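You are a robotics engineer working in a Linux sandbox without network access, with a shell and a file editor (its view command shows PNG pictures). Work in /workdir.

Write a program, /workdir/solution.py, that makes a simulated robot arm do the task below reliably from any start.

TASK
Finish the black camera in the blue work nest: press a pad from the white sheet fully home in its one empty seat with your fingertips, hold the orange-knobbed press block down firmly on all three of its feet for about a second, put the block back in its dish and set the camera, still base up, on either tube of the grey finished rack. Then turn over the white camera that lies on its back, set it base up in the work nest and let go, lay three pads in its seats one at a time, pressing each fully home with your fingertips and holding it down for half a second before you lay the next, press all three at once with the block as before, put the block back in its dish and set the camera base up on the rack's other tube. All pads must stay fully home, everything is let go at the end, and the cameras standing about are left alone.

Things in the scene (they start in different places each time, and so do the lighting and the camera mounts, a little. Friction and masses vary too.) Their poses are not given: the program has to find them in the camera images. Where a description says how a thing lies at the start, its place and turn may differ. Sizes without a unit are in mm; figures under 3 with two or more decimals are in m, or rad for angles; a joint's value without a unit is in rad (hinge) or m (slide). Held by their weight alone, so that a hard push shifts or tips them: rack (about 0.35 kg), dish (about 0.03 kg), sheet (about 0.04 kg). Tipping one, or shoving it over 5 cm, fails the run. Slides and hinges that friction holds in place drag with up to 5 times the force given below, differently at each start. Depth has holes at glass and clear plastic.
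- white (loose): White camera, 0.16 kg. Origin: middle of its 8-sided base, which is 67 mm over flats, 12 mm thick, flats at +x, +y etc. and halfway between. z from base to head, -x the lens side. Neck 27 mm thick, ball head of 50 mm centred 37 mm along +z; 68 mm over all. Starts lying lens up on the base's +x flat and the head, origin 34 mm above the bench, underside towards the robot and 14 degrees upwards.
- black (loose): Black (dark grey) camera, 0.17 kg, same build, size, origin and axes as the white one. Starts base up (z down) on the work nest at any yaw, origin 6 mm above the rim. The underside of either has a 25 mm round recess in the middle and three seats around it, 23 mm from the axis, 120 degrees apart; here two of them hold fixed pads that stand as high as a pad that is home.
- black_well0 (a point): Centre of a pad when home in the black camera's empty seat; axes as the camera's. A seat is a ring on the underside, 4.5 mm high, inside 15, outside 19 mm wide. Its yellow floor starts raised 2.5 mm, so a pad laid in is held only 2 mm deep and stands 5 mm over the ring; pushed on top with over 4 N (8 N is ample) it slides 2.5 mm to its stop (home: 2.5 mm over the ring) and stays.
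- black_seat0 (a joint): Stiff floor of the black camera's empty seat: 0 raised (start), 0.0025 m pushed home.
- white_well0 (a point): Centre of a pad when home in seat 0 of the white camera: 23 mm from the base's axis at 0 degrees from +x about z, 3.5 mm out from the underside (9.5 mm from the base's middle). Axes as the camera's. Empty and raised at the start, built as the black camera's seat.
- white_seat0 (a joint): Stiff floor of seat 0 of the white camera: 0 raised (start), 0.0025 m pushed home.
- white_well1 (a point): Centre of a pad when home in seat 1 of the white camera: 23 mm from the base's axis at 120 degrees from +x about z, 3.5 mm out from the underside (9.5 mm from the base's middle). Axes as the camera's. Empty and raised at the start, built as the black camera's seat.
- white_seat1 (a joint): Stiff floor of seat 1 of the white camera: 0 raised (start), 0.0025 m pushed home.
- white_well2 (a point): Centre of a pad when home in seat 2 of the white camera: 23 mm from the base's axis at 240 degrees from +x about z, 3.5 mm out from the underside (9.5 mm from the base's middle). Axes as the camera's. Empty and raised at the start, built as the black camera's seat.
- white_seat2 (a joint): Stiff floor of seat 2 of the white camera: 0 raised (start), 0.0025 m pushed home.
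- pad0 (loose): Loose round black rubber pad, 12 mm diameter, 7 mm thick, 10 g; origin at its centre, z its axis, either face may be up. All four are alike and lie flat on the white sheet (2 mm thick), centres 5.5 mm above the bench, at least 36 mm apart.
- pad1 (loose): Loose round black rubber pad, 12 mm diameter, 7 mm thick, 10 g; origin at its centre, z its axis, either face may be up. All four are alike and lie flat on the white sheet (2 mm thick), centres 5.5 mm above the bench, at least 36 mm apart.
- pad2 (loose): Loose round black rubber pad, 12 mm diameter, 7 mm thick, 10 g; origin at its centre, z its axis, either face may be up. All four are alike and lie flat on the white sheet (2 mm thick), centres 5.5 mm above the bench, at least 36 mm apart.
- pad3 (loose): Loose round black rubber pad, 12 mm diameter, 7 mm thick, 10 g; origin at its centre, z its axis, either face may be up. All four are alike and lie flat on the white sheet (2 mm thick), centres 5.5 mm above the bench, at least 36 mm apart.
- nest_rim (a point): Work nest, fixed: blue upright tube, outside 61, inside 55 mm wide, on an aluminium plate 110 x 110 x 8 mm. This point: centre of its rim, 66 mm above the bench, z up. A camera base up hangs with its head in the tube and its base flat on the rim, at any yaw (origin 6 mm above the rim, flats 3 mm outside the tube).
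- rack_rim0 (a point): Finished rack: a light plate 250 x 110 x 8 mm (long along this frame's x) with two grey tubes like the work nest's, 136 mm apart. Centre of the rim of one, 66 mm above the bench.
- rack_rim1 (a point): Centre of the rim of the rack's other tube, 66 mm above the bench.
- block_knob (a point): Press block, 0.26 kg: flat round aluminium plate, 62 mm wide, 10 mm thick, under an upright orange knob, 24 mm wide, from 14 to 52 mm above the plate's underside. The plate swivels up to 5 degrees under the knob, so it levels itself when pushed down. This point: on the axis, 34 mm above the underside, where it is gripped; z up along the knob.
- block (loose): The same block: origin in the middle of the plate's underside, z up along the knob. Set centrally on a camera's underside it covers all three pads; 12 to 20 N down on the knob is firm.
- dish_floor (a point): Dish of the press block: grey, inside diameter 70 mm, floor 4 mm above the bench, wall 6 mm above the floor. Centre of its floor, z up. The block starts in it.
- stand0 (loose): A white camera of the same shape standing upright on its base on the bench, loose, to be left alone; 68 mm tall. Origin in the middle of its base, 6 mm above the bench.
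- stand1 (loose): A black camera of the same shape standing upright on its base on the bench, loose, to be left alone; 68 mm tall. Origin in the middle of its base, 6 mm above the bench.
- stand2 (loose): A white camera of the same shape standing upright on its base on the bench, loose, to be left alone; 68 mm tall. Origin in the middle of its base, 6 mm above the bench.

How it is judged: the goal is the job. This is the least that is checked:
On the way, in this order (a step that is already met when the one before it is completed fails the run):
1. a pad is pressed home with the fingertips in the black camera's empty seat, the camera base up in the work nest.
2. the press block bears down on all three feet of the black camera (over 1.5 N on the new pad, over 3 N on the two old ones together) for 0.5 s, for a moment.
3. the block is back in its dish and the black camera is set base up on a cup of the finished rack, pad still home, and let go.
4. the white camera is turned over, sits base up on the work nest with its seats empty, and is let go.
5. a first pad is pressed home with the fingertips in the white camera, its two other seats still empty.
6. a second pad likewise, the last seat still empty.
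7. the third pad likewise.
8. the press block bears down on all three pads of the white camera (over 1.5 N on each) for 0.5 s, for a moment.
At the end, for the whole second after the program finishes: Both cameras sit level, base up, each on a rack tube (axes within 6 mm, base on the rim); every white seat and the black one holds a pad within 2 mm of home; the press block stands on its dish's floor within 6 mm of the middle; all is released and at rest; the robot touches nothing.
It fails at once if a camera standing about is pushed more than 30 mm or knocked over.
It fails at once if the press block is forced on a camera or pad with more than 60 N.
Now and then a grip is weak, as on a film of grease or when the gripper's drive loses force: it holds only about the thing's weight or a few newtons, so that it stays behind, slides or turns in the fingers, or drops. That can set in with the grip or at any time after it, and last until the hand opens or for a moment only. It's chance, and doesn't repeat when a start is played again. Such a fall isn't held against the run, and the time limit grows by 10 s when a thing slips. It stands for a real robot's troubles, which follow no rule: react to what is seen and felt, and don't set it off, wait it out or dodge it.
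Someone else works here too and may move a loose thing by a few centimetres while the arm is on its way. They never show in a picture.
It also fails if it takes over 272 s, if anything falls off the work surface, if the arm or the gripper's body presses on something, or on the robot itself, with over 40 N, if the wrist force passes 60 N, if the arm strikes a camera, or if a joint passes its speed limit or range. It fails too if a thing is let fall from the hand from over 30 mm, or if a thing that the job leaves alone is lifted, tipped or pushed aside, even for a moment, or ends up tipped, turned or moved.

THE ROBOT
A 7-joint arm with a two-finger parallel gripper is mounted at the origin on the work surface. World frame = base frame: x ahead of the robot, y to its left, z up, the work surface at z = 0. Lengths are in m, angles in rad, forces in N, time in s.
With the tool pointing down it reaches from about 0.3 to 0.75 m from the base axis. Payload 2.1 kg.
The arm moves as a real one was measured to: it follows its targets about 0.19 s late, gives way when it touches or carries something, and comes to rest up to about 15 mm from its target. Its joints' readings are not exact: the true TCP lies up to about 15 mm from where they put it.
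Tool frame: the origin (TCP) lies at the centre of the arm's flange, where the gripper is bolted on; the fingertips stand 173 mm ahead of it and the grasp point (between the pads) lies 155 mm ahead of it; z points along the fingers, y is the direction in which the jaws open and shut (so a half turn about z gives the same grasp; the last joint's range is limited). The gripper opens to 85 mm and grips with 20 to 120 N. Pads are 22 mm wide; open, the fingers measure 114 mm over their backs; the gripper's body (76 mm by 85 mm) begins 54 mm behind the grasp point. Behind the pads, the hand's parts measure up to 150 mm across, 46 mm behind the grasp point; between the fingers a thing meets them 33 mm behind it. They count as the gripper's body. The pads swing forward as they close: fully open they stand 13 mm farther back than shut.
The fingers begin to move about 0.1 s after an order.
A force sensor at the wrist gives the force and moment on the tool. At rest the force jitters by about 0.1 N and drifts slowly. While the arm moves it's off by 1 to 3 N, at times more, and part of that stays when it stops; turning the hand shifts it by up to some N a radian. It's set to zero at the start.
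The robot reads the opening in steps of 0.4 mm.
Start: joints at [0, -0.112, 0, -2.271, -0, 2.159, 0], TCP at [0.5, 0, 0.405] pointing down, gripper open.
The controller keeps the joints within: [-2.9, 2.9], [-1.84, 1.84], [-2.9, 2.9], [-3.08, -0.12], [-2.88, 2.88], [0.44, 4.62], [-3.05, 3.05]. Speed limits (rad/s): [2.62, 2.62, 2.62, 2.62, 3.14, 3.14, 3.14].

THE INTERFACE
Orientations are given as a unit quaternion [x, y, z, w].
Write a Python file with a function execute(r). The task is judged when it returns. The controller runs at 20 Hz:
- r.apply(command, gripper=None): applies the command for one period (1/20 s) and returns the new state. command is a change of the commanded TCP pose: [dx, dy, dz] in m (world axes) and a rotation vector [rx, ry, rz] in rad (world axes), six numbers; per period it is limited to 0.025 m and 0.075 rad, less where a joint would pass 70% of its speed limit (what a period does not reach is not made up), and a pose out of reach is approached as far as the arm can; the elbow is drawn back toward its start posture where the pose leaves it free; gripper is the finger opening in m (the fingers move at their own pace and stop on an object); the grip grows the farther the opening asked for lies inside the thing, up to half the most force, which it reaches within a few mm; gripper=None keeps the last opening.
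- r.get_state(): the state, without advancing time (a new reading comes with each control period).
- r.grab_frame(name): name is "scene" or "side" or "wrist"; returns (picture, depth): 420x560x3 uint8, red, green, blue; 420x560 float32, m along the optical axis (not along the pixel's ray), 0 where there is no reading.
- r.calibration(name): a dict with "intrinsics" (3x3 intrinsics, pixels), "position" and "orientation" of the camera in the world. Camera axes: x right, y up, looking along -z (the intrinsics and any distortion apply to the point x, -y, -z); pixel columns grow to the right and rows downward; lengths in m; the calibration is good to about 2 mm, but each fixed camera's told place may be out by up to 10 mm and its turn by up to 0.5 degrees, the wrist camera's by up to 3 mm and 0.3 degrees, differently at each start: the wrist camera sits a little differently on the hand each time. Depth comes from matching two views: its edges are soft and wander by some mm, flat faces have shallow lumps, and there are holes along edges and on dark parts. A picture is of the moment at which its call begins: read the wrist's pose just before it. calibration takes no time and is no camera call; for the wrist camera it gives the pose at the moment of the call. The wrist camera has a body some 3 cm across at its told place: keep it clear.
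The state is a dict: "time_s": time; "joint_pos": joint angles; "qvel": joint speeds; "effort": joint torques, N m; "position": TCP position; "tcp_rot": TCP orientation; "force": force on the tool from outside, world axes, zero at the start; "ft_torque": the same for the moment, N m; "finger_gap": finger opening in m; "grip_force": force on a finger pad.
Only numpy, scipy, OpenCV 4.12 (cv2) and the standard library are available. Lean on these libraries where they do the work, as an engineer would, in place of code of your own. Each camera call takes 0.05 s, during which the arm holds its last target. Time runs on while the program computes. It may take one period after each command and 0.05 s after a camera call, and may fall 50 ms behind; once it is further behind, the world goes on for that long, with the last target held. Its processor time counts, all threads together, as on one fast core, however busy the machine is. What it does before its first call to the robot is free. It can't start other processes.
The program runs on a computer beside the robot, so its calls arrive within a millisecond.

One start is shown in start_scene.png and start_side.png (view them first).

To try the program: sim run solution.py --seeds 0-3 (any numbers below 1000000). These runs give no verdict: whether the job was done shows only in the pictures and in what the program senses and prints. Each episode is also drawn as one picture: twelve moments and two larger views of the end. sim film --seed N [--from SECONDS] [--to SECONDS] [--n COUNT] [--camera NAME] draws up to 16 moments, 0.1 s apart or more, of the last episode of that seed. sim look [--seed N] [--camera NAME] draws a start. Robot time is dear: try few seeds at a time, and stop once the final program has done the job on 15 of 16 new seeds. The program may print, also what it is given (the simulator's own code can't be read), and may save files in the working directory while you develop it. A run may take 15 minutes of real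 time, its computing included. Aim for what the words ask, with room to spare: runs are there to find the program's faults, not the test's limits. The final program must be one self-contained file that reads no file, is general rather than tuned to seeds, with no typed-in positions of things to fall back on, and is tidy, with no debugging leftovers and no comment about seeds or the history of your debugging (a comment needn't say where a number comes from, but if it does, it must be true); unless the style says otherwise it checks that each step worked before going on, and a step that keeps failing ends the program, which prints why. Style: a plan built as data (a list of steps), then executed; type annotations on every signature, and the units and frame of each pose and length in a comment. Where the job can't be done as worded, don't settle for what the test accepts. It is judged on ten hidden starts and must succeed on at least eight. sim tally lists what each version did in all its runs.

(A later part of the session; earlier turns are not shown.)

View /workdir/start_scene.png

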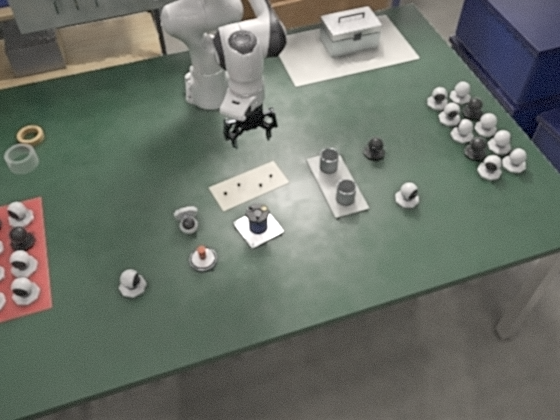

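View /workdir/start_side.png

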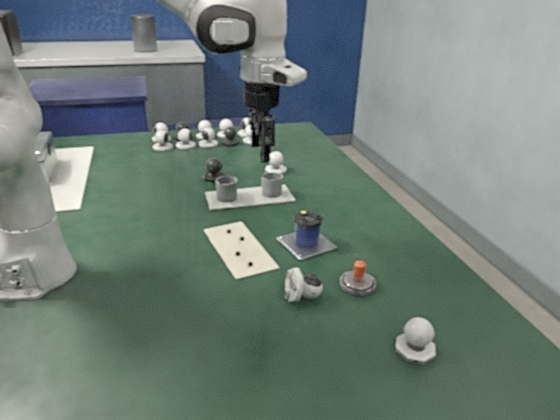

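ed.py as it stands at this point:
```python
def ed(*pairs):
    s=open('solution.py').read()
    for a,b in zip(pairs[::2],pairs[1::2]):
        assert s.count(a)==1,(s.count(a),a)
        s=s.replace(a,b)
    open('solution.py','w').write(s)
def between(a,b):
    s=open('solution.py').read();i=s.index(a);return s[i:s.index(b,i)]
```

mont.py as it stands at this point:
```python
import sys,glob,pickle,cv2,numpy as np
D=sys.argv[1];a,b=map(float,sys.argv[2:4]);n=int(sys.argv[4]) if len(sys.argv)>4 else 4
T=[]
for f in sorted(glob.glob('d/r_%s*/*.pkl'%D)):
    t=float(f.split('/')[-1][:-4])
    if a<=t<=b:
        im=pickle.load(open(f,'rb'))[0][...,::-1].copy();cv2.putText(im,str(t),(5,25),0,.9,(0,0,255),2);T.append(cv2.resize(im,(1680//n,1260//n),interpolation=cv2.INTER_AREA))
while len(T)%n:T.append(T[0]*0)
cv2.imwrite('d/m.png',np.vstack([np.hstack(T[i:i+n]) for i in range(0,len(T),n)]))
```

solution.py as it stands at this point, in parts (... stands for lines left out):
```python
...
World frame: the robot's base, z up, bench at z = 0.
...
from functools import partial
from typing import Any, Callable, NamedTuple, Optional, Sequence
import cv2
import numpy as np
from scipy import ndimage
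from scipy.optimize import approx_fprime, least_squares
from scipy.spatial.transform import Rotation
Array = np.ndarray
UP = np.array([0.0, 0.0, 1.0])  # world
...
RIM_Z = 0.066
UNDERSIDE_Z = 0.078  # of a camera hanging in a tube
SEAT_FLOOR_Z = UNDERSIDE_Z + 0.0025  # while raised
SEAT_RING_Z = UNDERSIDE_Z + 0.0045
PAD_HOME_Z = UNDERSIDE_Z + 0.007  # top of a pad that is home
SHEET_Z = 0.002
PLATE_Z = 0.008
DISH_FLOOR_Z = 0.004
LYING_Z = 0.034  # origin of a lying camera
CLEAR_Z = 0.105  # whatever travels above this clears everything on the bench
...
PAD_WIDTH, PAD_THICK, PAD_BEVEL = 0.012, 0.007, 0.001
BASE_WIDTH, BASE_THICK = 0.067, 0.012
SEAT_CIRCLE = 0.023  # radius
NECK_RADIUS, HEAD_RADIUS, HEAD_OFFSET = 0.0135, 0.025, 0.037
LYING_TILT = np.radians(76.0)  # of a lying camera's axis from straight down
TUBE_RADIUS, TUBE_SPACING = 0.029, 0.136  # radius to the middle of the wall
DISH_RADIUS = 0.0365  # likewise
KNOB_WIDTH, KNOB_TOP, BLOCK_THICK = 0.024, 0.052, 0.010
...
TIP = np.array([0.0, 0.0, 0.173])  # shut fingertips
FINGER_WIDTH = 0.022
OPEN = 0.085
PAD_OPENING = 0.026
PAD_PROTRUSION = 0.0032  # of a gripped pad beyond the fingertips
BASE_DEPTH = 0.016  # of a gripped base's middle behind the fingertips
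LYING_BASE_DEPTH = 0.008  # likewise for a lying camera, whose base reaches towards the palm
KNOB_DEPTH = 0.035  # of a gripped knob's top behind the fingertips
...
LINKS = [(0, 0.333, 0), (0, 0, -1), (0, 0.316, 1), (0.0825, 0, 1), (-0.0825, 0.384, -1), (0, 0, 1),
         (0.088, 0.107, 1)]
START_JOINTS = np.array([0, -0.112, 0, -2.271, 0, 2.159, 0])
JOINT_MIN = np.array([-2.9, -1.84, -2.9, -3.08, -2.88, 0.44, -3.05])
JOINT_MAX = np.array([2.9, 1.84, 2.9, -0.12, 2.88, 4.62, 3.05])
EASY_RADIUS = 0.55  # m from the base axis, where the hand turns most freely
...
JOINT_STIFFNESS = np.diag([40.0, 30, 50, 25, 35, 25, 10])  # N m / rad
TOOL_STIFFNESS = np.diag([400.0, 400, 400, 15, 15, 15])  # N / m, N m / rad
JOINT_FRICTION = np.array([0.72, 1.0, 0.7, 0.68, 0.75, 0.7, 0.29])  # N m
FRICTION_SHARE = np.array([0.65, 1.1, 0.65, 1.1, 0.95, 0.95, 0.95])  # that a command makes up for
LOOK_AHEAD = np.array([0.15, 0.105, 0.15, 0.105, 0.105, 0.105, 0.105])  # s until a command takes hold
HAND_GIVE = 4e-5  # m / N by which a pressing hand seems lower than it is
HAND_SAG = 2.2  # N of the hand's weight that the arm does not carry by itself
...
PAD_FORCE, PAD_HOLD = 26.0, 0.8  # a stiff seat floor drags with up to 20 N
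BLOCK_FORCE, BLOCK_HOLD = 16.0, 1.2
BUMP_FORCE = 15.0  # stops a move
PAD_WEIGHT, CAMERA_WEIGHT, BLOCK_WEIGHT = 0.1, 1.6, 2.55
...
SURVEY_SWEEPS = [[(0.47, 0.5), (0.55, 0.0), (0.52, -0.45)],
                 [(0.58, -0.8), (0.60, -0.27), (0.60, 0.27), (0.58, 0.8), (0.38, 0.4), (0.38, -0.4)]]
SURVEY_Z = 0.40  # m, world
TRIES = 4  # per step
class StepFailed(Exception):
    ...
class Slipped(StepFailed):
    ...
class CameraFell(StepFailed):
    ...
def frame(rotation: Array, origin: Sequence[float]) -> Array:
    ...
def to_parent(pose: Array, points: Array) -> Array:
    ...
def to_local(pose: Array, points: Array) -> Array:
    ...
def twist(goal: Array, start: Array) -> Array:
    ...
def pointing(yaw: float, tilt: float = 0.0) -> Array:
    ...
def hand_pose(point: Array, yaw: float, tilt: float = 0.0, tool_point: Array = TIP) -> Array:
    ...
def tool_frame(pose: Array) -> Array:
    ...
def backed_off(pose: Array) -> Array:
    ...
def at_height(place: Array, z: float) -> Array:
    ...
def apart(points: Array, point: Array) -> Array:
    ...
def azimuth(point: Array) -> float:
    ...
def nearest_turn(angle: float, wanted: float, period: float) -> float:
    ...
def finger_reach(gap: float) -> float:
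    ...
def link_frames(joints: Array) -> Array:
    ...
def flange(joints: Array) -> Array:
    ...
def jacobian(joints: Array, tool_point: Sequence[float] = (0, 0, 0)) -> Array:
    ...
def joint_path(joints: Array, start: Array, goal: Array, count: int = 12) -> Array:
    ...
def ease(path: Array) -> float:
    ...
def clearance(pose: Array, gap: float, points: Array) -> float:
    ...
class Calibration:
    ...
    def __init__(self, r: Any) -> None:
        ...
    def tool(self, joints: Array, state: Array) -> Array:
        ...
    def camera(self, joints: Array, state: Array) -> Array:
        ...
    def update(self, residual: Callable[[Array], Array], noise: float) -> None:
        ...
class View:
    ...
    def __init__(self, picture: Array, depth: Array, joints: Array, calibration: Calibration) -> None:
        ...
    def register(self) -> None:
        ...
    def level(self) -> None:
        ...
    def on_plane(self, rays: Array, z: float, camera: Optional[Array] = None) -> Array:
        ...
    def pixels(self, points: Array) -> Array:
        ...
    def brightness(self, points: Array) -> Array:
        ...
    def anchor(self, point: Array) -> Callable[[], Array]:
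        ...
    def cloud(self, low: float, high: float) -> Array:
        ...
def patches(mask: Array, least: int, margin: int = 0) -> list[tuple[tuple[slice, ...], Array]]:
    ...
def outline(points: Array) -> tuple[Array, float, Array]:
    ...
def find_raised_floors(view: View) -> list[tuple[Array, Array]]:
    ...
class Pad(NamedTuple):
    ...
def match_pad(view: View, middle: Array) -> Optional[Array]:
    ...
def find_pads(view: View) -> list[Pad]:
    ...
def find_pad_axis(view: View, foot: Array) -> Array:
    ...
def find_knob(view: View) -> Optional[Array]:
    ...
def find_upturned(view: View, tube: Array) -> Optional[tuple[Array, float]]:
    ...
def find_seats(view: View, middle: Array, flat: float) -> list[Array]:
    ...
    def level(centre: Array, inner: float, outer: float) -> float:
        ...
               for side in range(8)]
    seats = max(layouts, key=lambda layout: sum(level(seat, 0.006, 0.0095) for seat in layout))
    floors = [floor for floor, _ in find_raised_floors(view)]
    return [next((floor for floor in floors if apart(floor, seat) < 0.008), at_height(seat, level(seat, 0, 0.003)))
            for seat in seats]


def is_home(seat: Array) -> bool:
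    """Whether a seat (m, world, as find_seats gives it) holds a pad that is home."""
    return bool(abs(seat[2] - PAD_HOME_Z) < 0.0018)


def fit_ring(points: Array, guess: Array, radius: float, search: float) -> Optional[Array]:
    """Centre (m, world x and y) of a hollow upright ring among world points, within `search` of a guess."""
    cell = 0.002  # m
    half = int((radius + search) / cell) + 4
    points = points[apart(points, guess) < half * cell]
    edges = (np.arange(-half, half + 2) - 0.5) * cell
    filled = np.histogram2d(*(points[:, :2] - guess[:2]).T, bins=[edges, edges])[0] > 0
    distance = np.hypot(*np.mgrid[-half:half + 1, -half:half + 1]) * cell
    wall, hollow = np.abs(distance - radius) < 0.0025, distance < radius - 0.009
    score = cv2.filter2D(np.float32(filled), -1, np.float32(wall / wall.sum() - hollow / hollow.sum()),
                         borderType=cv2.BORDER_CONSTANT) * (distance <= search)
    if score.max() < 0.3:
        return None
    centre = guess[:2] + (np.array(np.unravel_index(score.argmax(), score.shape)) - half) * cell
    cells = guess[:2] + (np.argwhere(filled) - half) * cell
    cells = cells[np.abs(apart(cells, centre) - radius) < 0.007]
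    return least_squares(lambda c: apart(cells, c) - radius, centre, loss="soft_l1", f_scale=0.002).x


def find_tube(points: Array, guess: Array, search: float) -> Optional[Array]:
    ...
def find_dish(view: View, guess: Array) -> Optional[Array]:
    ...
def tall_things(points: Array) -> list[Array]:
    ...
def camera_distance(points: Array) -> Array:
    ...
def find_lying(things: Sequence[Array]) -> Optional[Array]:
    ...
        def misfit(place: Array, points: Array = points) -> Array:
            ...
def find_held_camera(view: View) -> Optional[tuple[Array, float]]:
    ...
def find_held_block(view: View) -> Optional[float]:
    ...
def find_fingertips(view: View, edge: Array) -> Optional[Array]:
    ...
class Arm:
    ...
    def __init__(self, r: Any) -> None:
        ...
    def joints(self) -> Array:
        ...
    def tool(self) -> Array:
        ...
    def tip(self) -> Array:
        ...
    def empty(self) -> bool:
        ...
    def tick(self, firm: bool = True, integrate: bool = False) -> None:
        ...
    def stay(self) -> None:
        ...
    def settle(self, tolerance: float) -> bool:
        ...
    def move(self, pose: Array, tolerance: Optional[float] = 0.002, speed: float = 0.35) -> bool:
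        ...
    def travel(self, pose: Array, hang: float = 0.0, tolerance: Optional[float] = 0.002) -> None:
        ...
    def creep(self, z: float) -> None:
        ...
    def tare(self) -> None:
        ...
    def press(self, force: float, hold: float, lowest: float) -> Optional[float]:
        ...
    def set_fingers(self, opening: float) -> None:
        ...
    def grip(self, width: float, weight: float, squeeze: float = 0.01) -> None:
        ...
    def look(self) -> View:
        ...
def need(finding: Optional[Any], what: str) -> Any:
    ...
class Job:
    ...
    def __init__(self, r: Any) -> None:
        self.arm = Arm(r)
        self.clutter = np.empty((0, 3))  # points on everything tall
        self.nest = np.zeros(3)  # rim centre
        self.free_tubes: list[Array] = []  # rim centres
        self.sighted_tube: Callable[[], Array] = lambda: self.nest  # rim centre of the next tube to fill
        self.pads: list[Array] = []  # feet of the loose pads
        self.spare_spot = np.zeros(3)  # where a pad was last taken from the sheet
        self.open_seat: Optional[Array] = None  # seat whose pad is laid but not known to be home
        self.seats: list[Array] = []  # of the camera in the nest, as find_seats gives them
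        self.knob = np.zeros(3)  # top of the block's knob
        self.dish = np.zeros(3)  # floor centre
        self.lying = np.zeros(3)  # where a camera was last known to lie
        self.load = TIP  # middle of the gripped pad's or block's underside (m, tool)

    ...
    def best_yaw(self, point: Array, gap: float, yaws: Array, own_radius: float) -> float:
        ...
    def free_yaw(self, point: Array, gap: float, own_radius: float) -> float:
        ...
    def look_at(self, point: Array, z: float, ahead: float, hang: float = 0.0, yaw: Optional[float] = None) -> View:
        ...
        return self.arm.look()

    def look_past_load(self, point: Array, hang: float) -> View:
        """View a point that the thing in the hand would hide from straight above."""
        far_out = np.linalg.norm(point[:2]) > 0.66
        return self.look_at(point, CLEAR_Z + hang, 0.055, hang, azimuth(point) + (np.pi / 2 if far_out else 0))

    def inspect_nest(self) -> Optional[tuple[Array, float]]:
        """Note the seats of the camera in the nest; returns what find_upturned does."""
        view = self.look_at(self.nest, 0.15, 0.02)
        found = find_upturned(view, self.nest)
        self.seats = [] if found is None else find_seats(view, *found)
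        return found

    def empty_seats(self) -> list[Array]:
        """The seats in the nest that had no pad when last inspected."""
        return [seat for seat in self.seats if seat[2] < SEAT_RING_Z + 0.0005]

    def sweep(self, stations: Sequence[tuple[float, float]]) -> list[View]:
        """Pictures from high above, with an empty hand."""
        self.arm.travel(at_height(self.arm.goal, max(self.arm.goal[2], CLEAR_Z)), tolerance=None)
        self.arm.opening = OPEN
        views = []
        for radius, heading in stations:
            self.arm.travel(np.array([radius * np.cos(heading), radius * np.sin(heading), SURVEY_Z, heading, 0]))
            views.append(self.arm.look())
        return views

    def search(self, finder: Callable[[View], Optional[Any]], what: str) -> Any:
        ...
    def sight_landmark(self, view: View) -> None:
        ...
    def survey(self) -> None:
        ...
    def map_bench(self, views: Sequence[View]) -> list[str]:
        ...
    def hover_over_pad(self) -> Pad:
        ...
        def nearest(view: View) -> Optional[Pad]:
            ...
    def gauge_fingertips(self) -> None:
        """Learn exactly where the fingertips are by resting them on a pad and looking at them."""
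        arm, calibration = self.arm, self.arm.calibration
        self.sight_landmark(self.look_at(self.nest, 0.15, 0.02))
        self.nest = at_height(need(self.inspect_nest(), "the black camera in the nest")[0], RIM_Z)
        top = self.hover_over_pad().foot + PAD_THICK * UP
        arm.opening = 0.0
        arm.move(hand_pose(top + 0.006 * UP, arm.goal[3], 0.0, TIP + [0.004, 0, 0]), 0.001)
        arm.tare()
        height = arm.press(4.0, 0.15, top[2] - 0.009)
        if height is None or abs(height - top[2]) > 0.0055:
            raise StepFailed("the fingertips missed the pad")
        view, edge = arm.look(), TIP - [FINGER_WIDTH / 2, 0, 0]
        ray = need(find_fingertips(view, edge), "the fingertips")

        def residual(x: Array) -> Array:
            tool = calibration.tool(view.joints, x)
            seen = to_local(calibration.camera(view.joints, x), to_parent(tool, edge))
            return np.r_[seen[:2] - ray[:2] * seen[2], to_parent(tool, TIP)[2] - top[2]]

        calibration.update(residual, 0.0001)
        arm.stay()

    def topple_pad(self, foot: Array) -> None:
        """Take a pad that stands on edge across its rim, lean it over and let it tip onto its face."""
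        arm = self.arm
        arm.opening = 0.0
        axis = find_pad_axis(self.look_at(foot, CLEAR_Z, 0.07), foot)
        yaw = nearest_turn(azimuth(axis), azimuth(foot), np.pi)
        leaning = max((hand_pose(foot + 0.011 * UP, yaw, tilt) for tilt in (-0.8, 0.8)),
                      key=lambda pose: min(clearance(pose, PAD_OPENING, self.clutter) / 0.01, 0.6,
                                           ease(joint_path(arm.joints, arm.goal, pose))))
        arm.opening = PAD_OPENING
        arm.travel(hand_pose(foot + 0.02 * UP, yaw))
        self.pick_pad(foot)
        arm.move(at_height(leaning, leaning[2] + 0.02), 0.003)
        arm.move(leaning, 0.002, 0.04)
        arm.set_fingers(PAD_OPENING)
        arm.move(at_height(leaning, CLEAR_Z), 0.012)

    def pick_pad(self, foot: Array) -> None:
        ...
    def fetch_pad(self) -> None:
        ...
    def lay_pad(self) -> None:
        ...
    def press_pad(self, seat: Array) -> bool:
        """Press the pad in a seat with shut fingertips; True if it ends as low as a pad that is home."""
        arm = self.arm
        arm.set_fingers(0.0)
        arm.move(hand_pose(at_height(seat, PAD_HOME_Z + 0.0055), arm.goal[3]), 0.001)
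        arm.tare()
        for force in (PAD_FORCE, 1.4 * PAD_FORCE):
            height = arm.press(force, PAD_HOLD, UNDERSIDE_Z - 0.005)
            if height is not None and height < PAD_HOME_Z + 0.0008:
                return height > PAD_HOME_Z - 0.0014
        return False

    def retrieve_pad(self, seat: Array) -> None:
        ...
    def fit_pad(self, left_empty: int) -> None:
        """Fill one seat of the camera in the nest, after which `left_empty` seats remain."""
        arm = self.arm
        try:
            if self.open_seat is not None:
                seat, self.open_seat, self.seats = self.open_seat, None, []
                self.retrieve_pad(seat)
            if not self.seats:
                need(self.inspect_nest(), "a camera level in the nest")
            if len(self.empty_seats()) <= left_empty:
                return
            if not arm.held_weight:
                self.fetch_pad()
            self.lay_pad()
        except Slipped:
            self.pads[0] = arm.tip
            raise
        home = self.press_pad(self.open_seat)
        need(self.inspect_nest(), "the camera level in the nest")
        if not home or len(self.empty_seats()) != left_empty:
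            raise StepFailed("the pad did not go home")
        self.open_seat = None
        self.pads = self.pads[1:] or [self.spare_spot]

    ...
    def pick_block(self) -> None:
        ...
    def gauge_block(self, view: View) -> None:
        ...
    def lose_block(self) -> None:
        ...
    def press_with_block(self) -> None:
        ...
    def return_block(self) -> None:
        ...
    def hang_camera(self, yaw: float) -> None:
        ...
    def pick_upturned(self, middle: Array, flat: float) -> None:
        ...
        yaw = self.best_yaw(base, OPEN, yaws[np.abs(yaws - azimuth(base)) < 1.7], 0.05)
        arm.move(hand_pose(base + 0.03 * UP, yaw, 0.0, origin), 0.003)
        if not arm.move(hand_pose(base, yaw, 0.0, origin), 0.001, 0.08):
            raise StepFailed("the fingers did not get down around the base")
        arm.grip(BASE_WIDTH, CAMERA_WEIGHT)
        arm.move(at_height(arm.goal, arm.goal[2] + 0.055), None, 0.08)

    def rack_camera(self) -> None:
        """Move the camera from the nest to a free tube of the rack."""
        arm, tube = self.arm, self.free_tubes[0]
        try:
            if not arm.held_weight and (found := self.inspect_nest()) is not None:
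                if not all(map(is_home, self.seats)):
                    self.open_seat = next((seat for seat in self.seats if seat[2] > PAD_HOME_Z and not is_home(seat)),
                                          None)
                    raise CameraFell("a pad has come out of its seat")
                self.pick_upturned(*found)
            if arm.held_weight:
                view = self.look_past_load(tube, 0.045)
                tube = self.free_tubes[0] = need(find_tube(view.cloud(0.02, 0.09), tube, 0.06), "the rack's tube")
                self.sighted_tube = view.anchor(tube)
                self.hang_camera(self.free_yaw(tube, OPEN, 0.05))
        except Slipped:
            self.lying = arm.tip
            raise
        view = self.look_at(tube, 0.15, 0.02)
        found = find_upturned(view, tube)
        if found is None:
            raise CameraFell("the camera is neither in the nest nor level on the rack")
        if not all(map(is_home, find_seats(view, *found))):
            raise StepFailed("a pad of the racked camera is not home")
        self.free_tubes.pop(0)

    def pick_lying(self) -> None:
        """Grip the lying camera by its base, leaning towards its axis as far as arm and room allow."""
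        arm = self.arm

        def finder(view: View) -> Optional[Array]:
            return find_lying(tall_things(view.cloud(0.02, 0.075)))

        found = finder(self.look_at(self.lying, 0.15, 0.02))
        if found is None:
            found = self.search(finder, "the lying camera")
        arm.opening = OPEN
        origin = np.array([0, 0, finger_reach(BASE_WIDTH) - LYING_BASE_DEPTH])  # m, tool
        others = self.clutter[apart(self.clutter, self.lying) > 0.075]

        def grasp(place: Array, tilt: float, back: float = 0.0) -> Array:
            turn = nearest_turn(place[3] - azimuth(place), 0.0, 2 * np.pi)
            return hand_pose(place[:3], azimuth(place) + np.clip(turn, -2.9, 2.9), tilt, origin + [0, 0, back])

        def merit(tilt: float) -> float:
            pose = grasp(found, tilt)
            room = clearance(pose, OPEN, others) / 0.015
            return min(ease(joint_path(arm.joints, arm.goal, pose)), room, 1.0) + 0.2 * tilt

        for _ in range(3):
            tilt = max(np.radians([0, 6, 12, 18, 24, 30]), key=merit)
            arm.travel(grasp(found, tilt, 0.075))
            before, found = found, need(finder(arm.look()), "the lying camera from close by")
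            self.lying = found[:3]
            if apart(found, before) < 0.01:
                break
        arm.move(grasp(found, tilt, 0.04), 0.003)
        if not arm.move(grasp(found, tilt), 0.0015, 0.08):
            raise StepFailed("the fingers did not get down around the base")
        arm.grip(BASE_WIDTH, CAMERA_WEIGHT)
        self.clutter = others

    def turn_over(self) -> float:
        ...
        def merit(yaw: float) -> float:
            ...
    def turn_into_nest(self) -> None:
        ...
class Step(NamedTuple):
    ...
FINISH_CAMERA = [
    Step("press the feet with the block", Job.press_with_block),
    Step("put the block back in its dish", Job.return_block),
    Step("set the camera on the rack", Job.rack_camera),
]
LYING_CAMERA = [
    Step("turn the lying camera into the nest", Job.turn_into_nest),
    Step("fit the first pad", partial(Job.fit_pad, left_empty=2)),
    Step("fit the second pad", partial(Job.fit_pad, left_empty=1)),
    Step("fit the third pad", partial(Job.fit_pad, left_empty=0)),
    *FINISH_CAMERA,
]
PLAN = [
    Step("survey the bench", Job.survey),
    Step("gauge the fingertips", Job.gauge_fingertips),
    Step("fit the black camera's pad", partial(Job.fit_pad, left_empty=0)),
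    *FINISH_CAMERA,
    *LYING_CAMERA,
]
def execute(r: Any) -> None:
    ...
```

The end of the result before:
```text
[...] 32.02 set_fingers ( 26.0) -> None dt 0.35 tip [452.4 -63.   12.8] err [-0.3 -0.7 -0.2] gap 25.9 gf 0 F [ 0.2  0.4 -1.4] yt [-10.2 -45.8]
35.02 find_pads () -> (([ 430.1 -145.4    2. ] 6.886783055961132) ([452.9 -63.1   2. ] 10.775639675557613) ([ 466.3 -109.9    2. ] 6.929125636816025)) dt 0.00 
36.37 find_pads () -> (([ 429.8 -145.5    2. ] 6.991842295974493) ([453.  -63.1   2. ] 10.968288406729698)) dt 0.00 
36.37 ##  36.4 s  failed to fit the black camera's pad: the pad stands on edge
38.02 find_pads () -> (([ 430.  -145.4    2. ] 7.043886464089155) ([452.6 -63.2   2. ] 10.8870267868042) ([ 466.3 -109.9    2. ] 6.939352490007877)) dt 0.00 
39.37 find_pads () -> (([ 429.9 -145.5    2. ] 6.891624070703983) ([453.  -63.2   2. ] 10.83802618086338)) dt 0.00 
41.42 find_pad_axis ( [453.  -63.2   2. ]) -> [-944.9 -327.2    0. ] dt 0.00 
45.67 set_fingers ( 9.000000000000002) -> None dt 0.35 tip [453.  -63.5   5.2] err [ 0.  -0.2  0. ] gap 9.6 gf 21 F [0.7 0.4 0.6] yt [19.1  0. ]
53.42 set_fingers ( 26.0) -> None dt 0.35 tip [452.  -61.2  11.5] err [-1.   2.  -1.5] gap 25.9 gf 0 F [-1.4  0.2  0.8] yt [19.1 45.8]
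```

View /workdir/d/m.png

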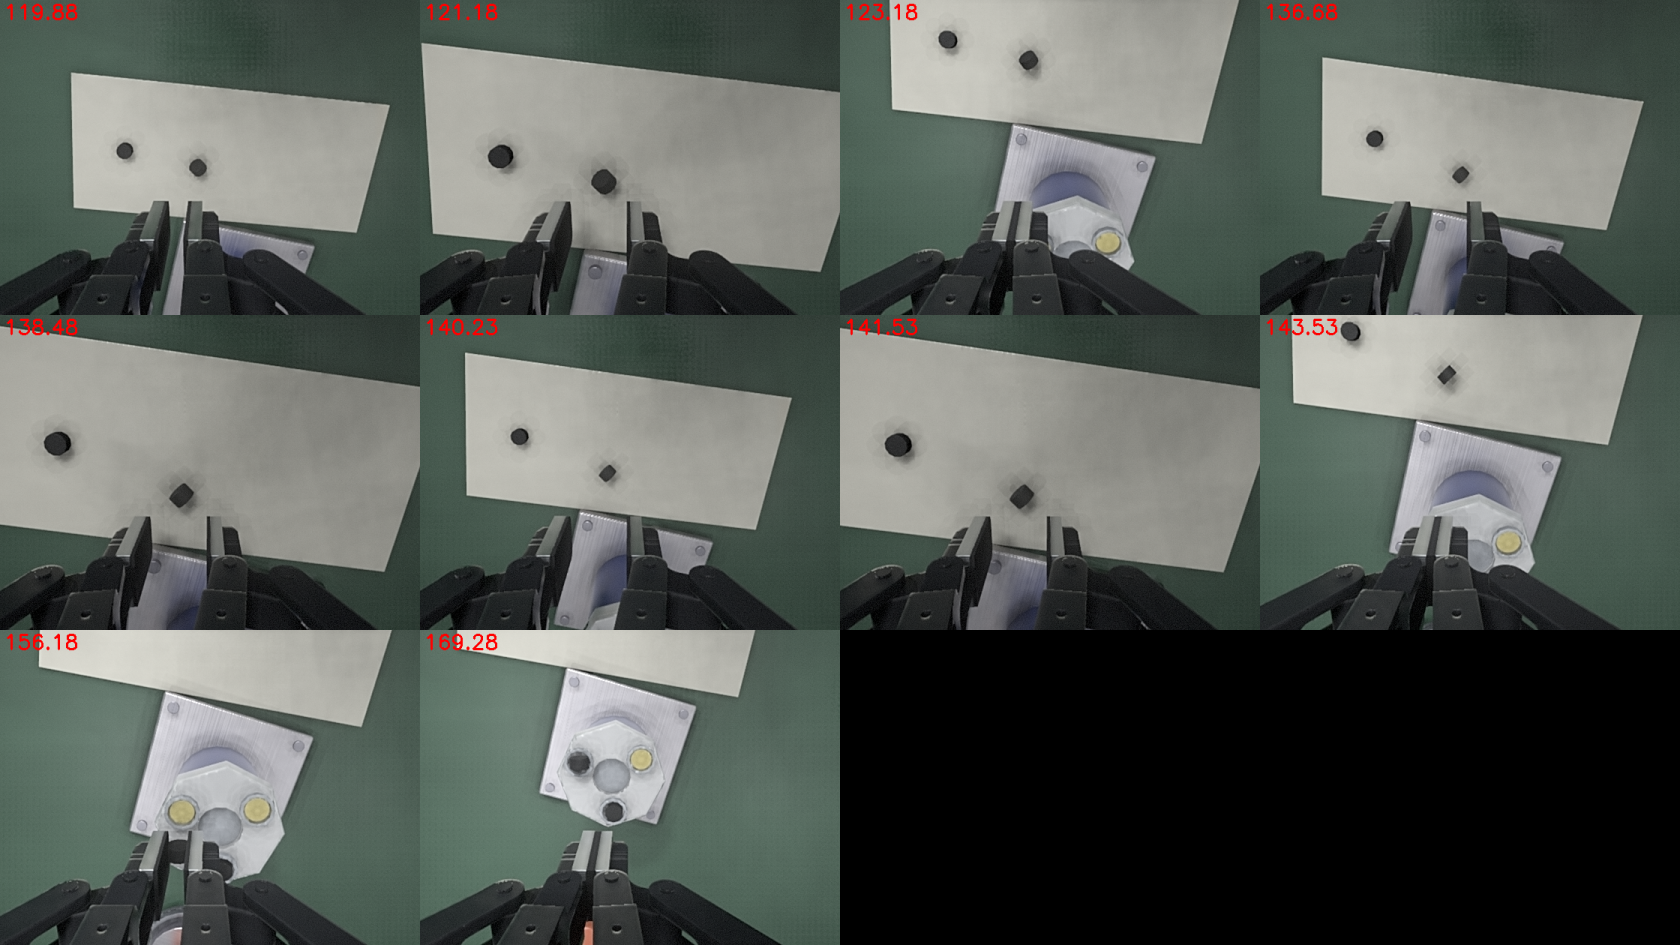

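```bash
cd /workdir && python3 - <<'E'
from ed import *
ed(between('        yaw = nearest_turn(azimuth(axis), azimuth(foot), np.pi)','        arm.move(leaning, 0.002, 0.04)'),
'''
        def merit(pose: Array) -> float:
            room = clearance(pose, PAD_OPENING, self.clutter) / 0.02
            return min(room, ease(joint_path(arm.joints, arm.goal, pose)))

        leaning = max((hand_pose(foot + 0.012 * UP, azimuth(foot) + turn, -1.0)
                       for turn in np.radians([-120, -90, -45, 0, 45, 90, 120])), key=merit)
        if merit(leaning) < 0.3:
            raise StepFailed("the pad stands on edge where there is no room to tip it")
        arm.opening = PAD_OPENING
        arm.travel(hand_pose(foot + 0.02 * UP, nearest_turn(azimuth(axis), azimuth(foot), np.pi)))
        self.pick_pad(foot)
        arm.move(hand_pose(foot + 0.025 * UP, leaning[3]), None)
        arm.move(at_height(leaning, arm.goal[2]), 0.003)
''')
E
grep -n -A26 'def topple_pad' solution.py; rm -rf d/r_*; time sim run inj.py --seeds 1,4 2>&1 | head -80
```

```text
999:    def topple_pad(self, foot: Array) -> None:
1000-        """Take a pad that stands on edge across its rim, lean it over and let it tip onto its face."""
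1001-        arm = self.arm
1002-        arm.opening = 0.0
1003-        axis = find_pad_axis(self.look_at(foot, CLEAR_Z, 0.07), foot)
1004-
1005-        def merit(pose: Array) -> float:
1006-            room = clearance(pose, PAD_OPENING, self.clutter) / 0.02
1007-            return min(room, ease(joint_path(arm.joints, arm.goal, pose)))
1008-
1009-        leaning = max((hand_pose(foot + 0.012 * UP, azimuth(foot) + turn, -1.0)
1010-                       for turn in np.radians([-120, -90, -45, 0, 45, 90, 120])), key=merit)
1011-        if merit(leaning) < 0.3:
1012-            raise StepFailed("the pad stands on edge where there is no room to tip it")
1013-        arm.opening = PAD_OPENING
1014-        arm.travel(hand_pose(foot + 0.02 * UP, nearest_turn(azimuth(axis), azimuth(foot), np.pi)))
1015-        self.pick_pad(foot)
1016-        arm.move(hand_pose(foot + 0.025 * UP, leaning[3]), None)
1017-        arm.move(at_height(leaning, arm.goal[2]), 0.003)
1018-        arm.move(leaning, 0.002, 0.04)
1019-        arm.set_fingers(PAD_OPENING)
1020-        arm.move(at_height(leaning, CLEAR_Z), 0.012)
1021-
1022-    def pick_pad(self, foot: Array) -> None:
1023-        """Grip the pad under the hand by its upper half and lift it a little."""
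1024-        arm, yaw = self.arm, self.arm.goal[3]
1025-        arm.opening = PAD_OPENING
seed 1: ran (203.23 s, 0.38 s of it while the program computed)
  peaks (forces smoothed over 0.04 s; joint_speed as a share of its limit): {'wrist_N': 28.47, 'joint_speed': 0.4}
  printed:
    d/r_1370464
    INJECT 19.1083 0.1 [467.8 -58.3 107.5]
     19.8 s  failed to fit the black camera's pad: it slipped out of the fingers
    INJECT 64.1083 1.6 [517.5  70.7  78. ]
     64.8 s  failed to set the camera on the rack: it slipped out of the fingers
     80.6 s  failed to set the camera on the rack: a pad of the racked camera is not home
    Job finished.
seed 4: ran (197.6 s, 0.5 s of it while the program computed)
  peaks (forces smoothed over 0.04 s; joint_speed as a share of its limit): {'wrist_N': 28.05, 'joint_speed': 0.33}
  printed:
    d/r_1399102
    INJECT 118.175 0.1 [425.2 -51.7  71.2]
    118.8 s  failed to fit the second pad: it slipped out of the fingers
    INJECT 184.325 1.6 [392.1 242.6 109.2]
    185.0 s  failed to set the camera on the rack: it slipped out of the fingers
    188.9 s  failed to set the camera on the rack: a pad of the racked camera is not home
    192.5 s  failed to set the camera on the rack: a pad of the racked camera is not home
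    196.1 s  failed to set the camera on the rack: a pad of the racked camera is not home
    Stopping: could not set the camera on the rack in 4 tries.
seed 1 drawn, picture: /workdir/pics/film_47_1.png
seed 4 drawn, picture: /workdir/pics/film_47_4.png
2 run

real	4m3.391s
user	0m0.015s
sys	0m0.016s
```

```bash
cd /workdir && awk '$1>19 && $1<90' d/r_1370464/trace.txt | grep -E 'find_seats|find_pad_axis|find_upt|##' | cut -c1-260;  awk '$1>118' d/r_1399102/trace.txt | grep -E 'find_seats|find_pad_axis|##' | cut -c1-260; python3 mont.py 1370464 60 86
```

View /workdir/d/m.png

```text
19.11 ## INJECT 19.1083 0.1 [467.8 -58.3 107.5]
19.76 ##  19.8 s  failed to fit the black camera's pad: it slipped out of the fingers
37.36 find_upturned ( [519.   66.8  66. ]) -> ([516.1  69.2  78. ] 610.8652381980153) dt 0.00 
37.36 find_seats ( [516.1  69.2  78. ] 610.8652381980153) -> ([538.7  65.2  84.7] [508.2  90.8  84.8] [501.3  51.5  84.7]) dt 0.00 
37.36 ##  37.4 s  done: fit the black camera's pad
37.61 find_upturned ( [519.   66.8  66. ]) -> ([516.2  69.2  78. ] 593.4119456780721) dt 0.00 
37.61 find_seats ( [516.2  69.2  78. ] 593.4119456780721) -> ([538.8  64.8  84.7] [508.7  91.   84.8] [501.1  51.9  84.9]) dt 0.00 
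50.16 ##  50.2 s  done: press the feet with the block
58.81 ##  58.8 s  done: put the block back in its dish
60.36 find_upturned ( [516.2  69.2  66. ]) -> ([516.9  70.6  78. ] 593.4119456780721) dt 0.00 
60.36 find_seats ( [516.9  70.6  78. ] 593.4119456780721) -> ([539.5  66.2  84.9] [509.4  92.4  84.7] [501.8  53.2  84.7]) dt 0.00 
64.11 ## INJECT 64.1083 1.6 [517.5  70.7  78. ]
64.76 ##  64.8 s  failed to set the camera on the rack: it slipped out of the fingers
65.76 find_upturned ( [516.2  69.2  66. ]) -> ([516.1  72.2  78. ] 523.5987755982989) dt 0.00 
65.76 find_seats ( [516.1  72.2  78. ] 523.5987755982989) -> ([538.3  66.2  86.1] [510.1  94.4  84.7] [499.8  55.9  84.5]) dt 0.00 
80.61 find_upturned ( [501.3 300.   66. ]) -> ([501.4 299.7  78. ] 523.5987755982989) dt 0.00 
80.61 find_seats ( [501.4 299.7  78. ] 523.5987755982989) -> ([523.6 293.8  87.3] [495.4 322.   84.8] [485.1 283.5  84.8]) dt 0.00 
80.61 ##  80.6 s  failed to set the camera on the rack: a pad of the racked camera is not home
82.16 find_upturned ( [516.2  69.2  66. ]) -> None dt 0.00 
83.76 find_upturned ( [501.3 300.   66. ]) -> ([501.4 299.8  78. ] 541.0520681182421) dt 0.00 
83.76 find_seats ( [501.4 299.8  78. ] 541.0520681182421) -> ([523.7 294.2  86.7] [495.  321.9  84.7] [485.4 283.2  84.8]) dt 0.00 
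83.76 ##  83.8 s  done: set the camera on the rack
85.31 find_upturned ( [516.2  69.2  66. ]) -> None dt 0.00 
118.17 ## INJECT 118.175 0.1 [425.2 -51.7  71.2]
118.83 ## 118.8 s  failed to fit the second pad: it slipped out of the fingers
133.78 find_seats ( [554.3 -30.7  78. ] 610.8652381980153) -> ([567.5 -49.6  85.1] [564.   -9.9  85. ] [531.2 -33.1  80.5]) dt 0.00 
133.78 ## 133.8 s  done: fit the second pad
149.12 find_seats ( [553.7 -30.8  78. ] 628.3185307179587) -> ([567.2 -49.4  84.9] [563.   -9.8  84.9] [530.8 -33.2  84.9]) dt 0.00 
149.12 ## 149.1 s  done: fit the third pad
149.38 find_seats ( [553.7 -30.7  78. ] 610.8652381980153) -> ([566.8 -49.5  84.8] [563.4  -9.8  84.8] [530.7 -32.7  84.8]) dt 0.00 
161.72 ## 161.7 s  done: press the feet with the block
173.07 ## 173.1 s  done: put the block back in its dish
174.72 find_seats ( [553.7 -30.9  78. ] 628.3185307179587) -> ([567.2 -49.5  84.8] [563.1  -9.8  84.9] [530.8 -33.3  84.8]) dt 0.00 
184.32 ## INJECT 184.325 1.6 [392.1 242.6 109.2]
184.97 ## 185.0 s  failed to set the camera on the rack: it slipped out of the fingers
188.88 find_seats ( [394.1 243.6  78. ] 541.0520681182421) -> ([416.4 238.   85. ] [387.7 265.7  77.9] [378.1 227.   84.8]) dt 0.00 
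188.88 ## 188.9 s  failed to set the camera on the rack: a pad of the racked camera is not home
192.53 find_seats ( [394.3 243.4  78. ] 575.9586531581288) -> ([416.8 238.7  84.9] [387.2 265.3  78.1] [378.9 226.3  84.7]) dt 0.00 
192.53 ## 192.5 s  failed to set the camera on the rack: a pad of the racked camera is not home
196.12 find_seats ( [394.2 243.5  78. ] 575.9586531581288) -> ([416.7 238.7  84.9] [387.1 265.4  78.1] [378.8 226.4  85. ]) dt 0.00 
196.12 ## 196.1 s  failed to set the camera on the rack: a pad of the racked camera is not home
196.12 ## Stopping: could not set the camera on the rack in 4 tries.
```

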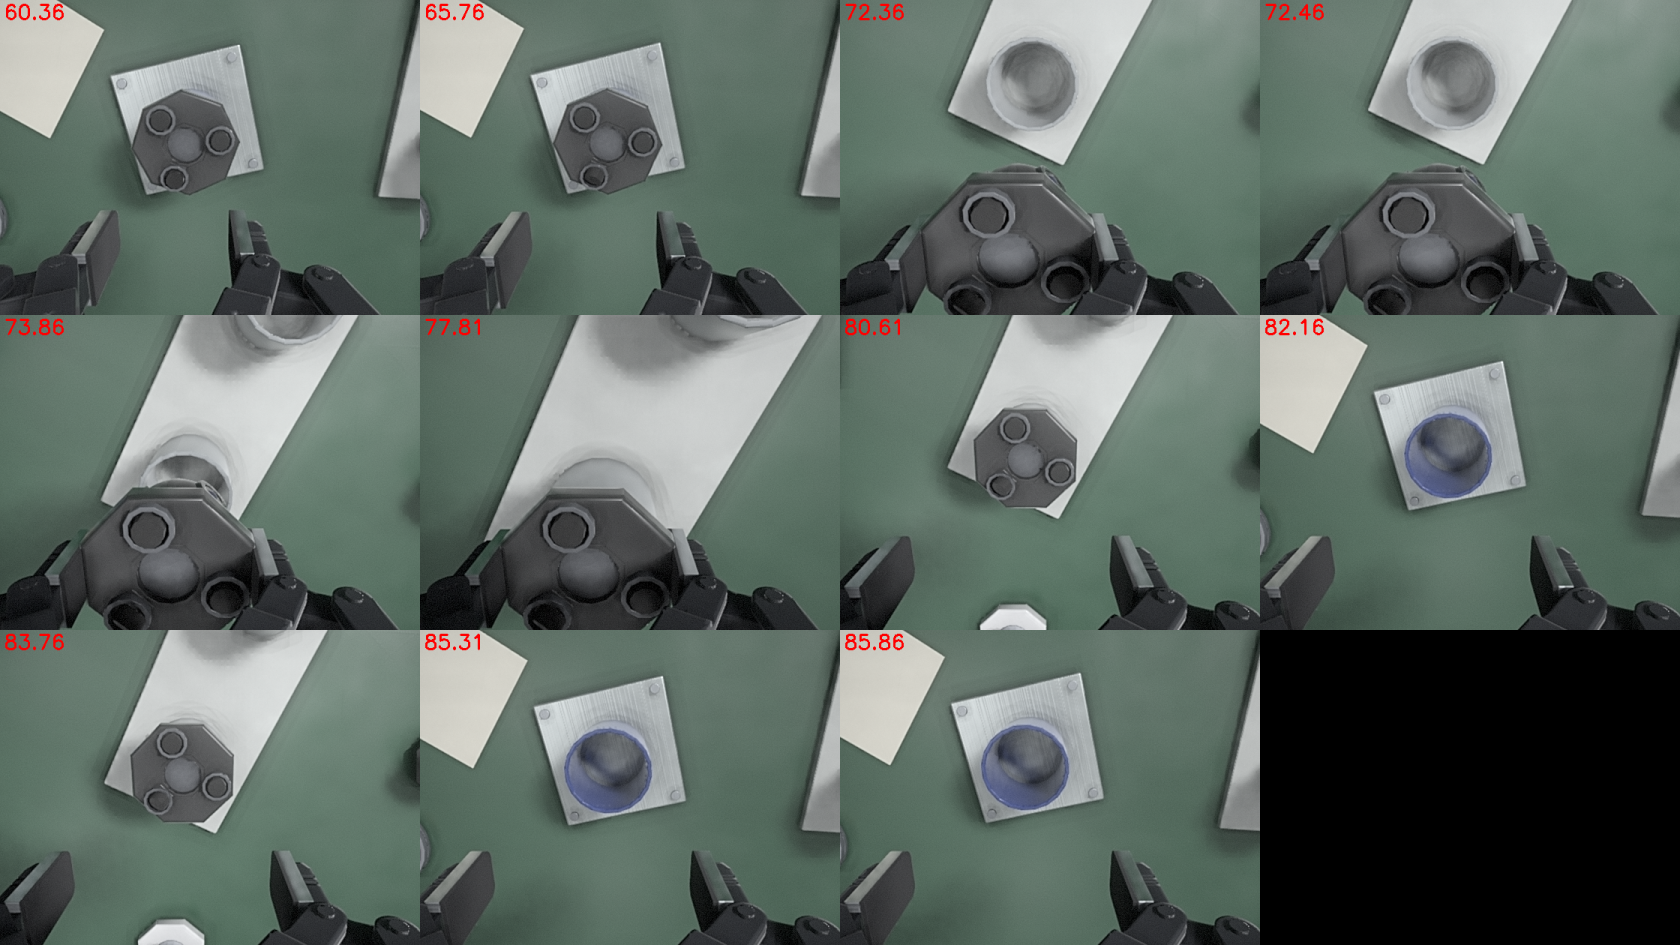

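```bash
cd /workdir && python3 - <<'E'
from ed import *
ed(between('def is_home(','def fit_ring('),
'''def is_home(top: float) -> bool:
    """Whether a pad whose top is at this height (m, world) is home in a hanging camera."""
    return bool(-0.0014 < top - PAD_HOME_Z < 0.0008)


''',
between('    def inspect_nest(','    def sweep('),
'''    def inspect(self, tube: Array) -> Optional[tuple[Array, float]]:
        """Note the seats of the camera in a tube; returns what find_upturned does."""
        view = self.look_at(tube, 0.15, 0.02)
        found = find_upturned(view, tube)
        self.seats = [] if found is None else find_seats(view, *found)
        return found

    def empty_seats(self) -> list[Array]:
        """The seats that had no pad at the last inspection."""
        return [seat for seat in self.seats if seat[2] < SEAT_RING_Z + 0.0005]

    def proud_seats(self) -> list[Array]:
        """The seats whose pad stood too high at the last inspection."""
        return [seat for seat in self.seats if seat[2] > PAD_HOME_Z and not is_home(seat[2])]

''',
'# of the camera in the nest, as find_seats gives them','# of the camera last inspected, as find_seats gives them',
'''            if height is not None and height < PAD_HOME_Z + 0.0008:
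                return height > PAD_HOME_Z - 0.0014
''','''            if height is not None and (is_home(height) or height < PAD_HOME_Z):
                return is_home(height)
''',
between('    def rack_camera(','    def pick_lying('),
'''    def inspect_finished(self, tube: Array) -> Optional[tuple[Array, float]]:
        """Inspect a finished camera, first pressing home again any pad that a jolt has lifted."""
        found = self.inspect(tube)
        if not self.proud_seats():
            return found
        for seat in self.proud_seats():
            self.press_pad(seat)
            self.arm.move(at_height(self.arm.goal, CLEAR_Z), 0.012)
        return self.inspect(tube)

    def rack_camera(self) -> None:
        """Move the camera from the nest to a free tube of the rack."""
        arm, tube = self.arm, self.free_tubes[0]
        try:
            if not arm.held_weight and (found := self.inspect_finished(self.nest)) is not None:
                if self.proud_seats() or self.empty_seats():
                    self.open_seat = next(iter(self.proud_seats()), None)
                    raise CameraFell("a pad has come out of its seat")
                self.pick_upturned(*found)
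            if arm.held_weight:
                view = self.look_past_load(tube, 0.045)
                tube = self.free_tubes[0] = need(find_tube(view.cloud(0.02, 0.09), tube, 0.06), "the rack's tube")
                self.sighted_tube = view.anchor(tube)
                self.hang_camera(self.free_yaw(tube, OPEN, 0.05))
        except Slipped:
            self.lying = arm.tip
            raise
        if self.inspect_finished(tube) is None:
            raise CameraFell("the camera is neither in the nest nor level on the rack")
        if self.proud_seats() or self.empty_seats():
            raise StepFailed("a pad of the racked camera is not home")
        self.free_tubes.pop(0)

''')
s=open('solution.py').read().replace('self.inspect_nest()','self.inspect(self.nest)');open('solution.py','w').write(s)
E
sed -i "s/^INJ=.*/INJ={'1370464':{(.1,1):25,(1.6,1):16},'1412670':{(.1,2):28,(1.6,3):16},'1399102':{(.1,3):20,(1.6,1):18},'1396038':{(.1,2):30,(1.6,3):19}}/" inj.py
rm -rf d/r_*; time sim run inj.py --seeds 0,1,4 2>&1 | head -80; grep -hE 'find_pad_axis|INJECT' d/r_*/trace.txt;  for f in d/r_*/trace.txt; do echo $f; grep find_seats $f | tail -4; done
```

```text
seed 0: ran (218.23 s, 0.43 s of it while the program computed)
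  peaks (forces smoothed over 0.04 s; joint_speed as a share of its limit): {'wrist_N': 27.85, 'joint_speed': 0.32}
  printed:
    d/r_1412670
    INJECT 101.4583 0.1 [437.4  -1.1 106.9]
    102.1 s  failed to fit the first pad: it slipped out of the fingers
    INJECT 200.1583 1.6 [560.3  85.7  78.3]
    200.8 s  failed to set the camera on the rack: it slipped out of the fingers
    Job finished.
seed 1: ran (261.12 s, 0.47 s of it while the program computed)
  peaks (forces smoothed over 0.04 s; joint_speed as a share of its limit): {'wrist_N': 27.99, 'joint_speed': 0.31}
  printed:
    d/r_1370464
    INJECT 19.0583 0.1 [467.3 -58.2 106.5]
     19.7 s  failed to fit the black camera's pad: it slipped out of the fingers
    INJECT 62.2083 1.6 [517.5  70.7  78. ]
     62.9 s  failed to set the camera on the rack: it slipped out of the fingers
     63.9 s  failed to set the camera on the rack: a pad has come out of its seat
    201.2 s  failed to fit the third pad: could not see a loose pad anywhere on the bench
    220.6 s  failed to fit the third pad: could not see a loose pad anywhere on the bench
    240.0 s  failed to fit the third pad: could not see a loose pad anywhere on the bench
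    259.6 s  failed to fit the third pad: could not see a loose pad anywhere on the bench
    Stopping: could not fit the third pad in 4 tries.
seed 4: ran (221.01 s, 0.41 s of it while the program computed)
  peaks (forces smoothed over 0.04 s; joint_speed as a share of its limit): {'wrist_N': 27.86, 'joint_speed': 0.35}
  printed:
    d/r_1399102
    INJECT 58.2667 1.6 [553.4 -29.8  86.8]
     58.9 s  failed to set the camera on the rack: it slipped out of the fingers
    INJECT 123.5667 0.1 [426.9 -50.9  71.2]
    124.2 s  failed to fit the second pad: it slipped out of the fingers
    Job finished.
seed 0 drawn, picture: /workdir/pics/film_50_0.png
seed 1 drawn, picture: /workdir/pics/film_50_1.png
seed 4 drawn, picture: /workdir/pics/film_50_4.png
3 run
19.06 ## INJECT 19.0583 0.1 [467.3 -58.2 106.5]
62.21 ## INJECT 62.2083 1.6 [517.5  70.7  78. ]
58.27 ## INJECT 58.2667 1.6 [553.4 -29.8  86.8]
123.57 ## INJECT 123.5667 0.1 [426.9 -50.9  71.2]
128.22 find_pad_axis ( [440.9 -49.1   2. ]) -> [-979.3 -202.6    0. ] dt 0.00 
101.46 ## INJECT 101.4583 0.1 [437.4  -1.1 106.9]
107.01 find_pad_axis ( [444.8  -6.1   2. ]) -> [-813.9  581.     0. ] dt 0.00 
200.16 ## INJECT 200.1583 1.6 [560.3  85.7  78.3]
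d/r_1370464/trace.txt
119.16 find_seats ( [501.3 299.4  78. ] 523.5987755982989) -> ([521.2 310.9  84.7] [481.3 310.9  84.7] [501.3 276.4  84.6]) dt 0.00 
148.18 find_seats ( [517.8  71.4  78. ] 488.6921905584123) -> ([506.5  92.   80.5] [504.9  52.2  80.5] [540.1  70.9  80.5]) dt 0.00 
164.72 find_seats ( [517.1  71.2  78. ] 506.1454830783556) -> ([505.9  91.7  80.5] [504.5  51.9  80.5] [540.1  70.8  84.8]) dt 0.00 
181.97 find_seats ( [516.8  70.9  78. ] 506.1454830783556) -> ([505.6  91.   84.7] [504.2  51.8  80.5] [539.8  70.5  84.7]) dt 0.00 
d/r_1399102/trace.txt
177.12 find_seats ( [554.3 -28.9  78. ] 349.0658503988659) -> ([544.6 -49.8  84.9] [577.2 -26.9  84.8] [541.1 -10.1  84.9]) dt 0.00 
177.37 find_seats ( [554.1 -28.8  78. ] 401.4257279586958) -> ([545.5 -50.1  85. ] [576.9 -25.6  85. ] [540.  -10.7  84.8]) dt 0.00 
204.42 find_seats ( [554.4 -29.5  78. ] 366.5191429188092) -> ([545.  -50.5  84.9] [577.2 -27.1  84.9] [540.8 -10.9  84.8]) dt 0.00 
219.52 find_seats ( [392.4 245.2  78. ] 523.5987755982989) -> ([403.9 225.3  84.8] [403.9 265.2  84.8] [369.4 245.2  84.5]) dt 0.00 
d/r_1412670/trace.txt
172.96 find_seats ( [558.8  86.8  78. ] 488.6921905584123) -> ([548.  107.1  84.7] [546.7  67.3  84.8] [581.8  86.   84.6]) dt 0.00 
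196.01 find_seats ( [558.9  87.   78. ] 488.6921905584123) -> ([548.1 107.3  84.7] [546.8  67.5  84.8] [581.9  86.2  84.8]) dt 0.00 
201.86 find_seats ( [559.   85.1  78. ] 488.6921905584123) -> ([548.2 105.5  84.9] [546.8  65.6  84.8] [582.   84.3  84.9]) dt 0.00 
216.76 find_seats ( [405.9 410.2  78. ] 0.0) -> ([389.7 426.5  84.7] [400. 388.  85.] [428.1 416.2  84.8]) dt 0.00 

real	4m37.727s
user	0m0.020s
sys	0m0.012s
```

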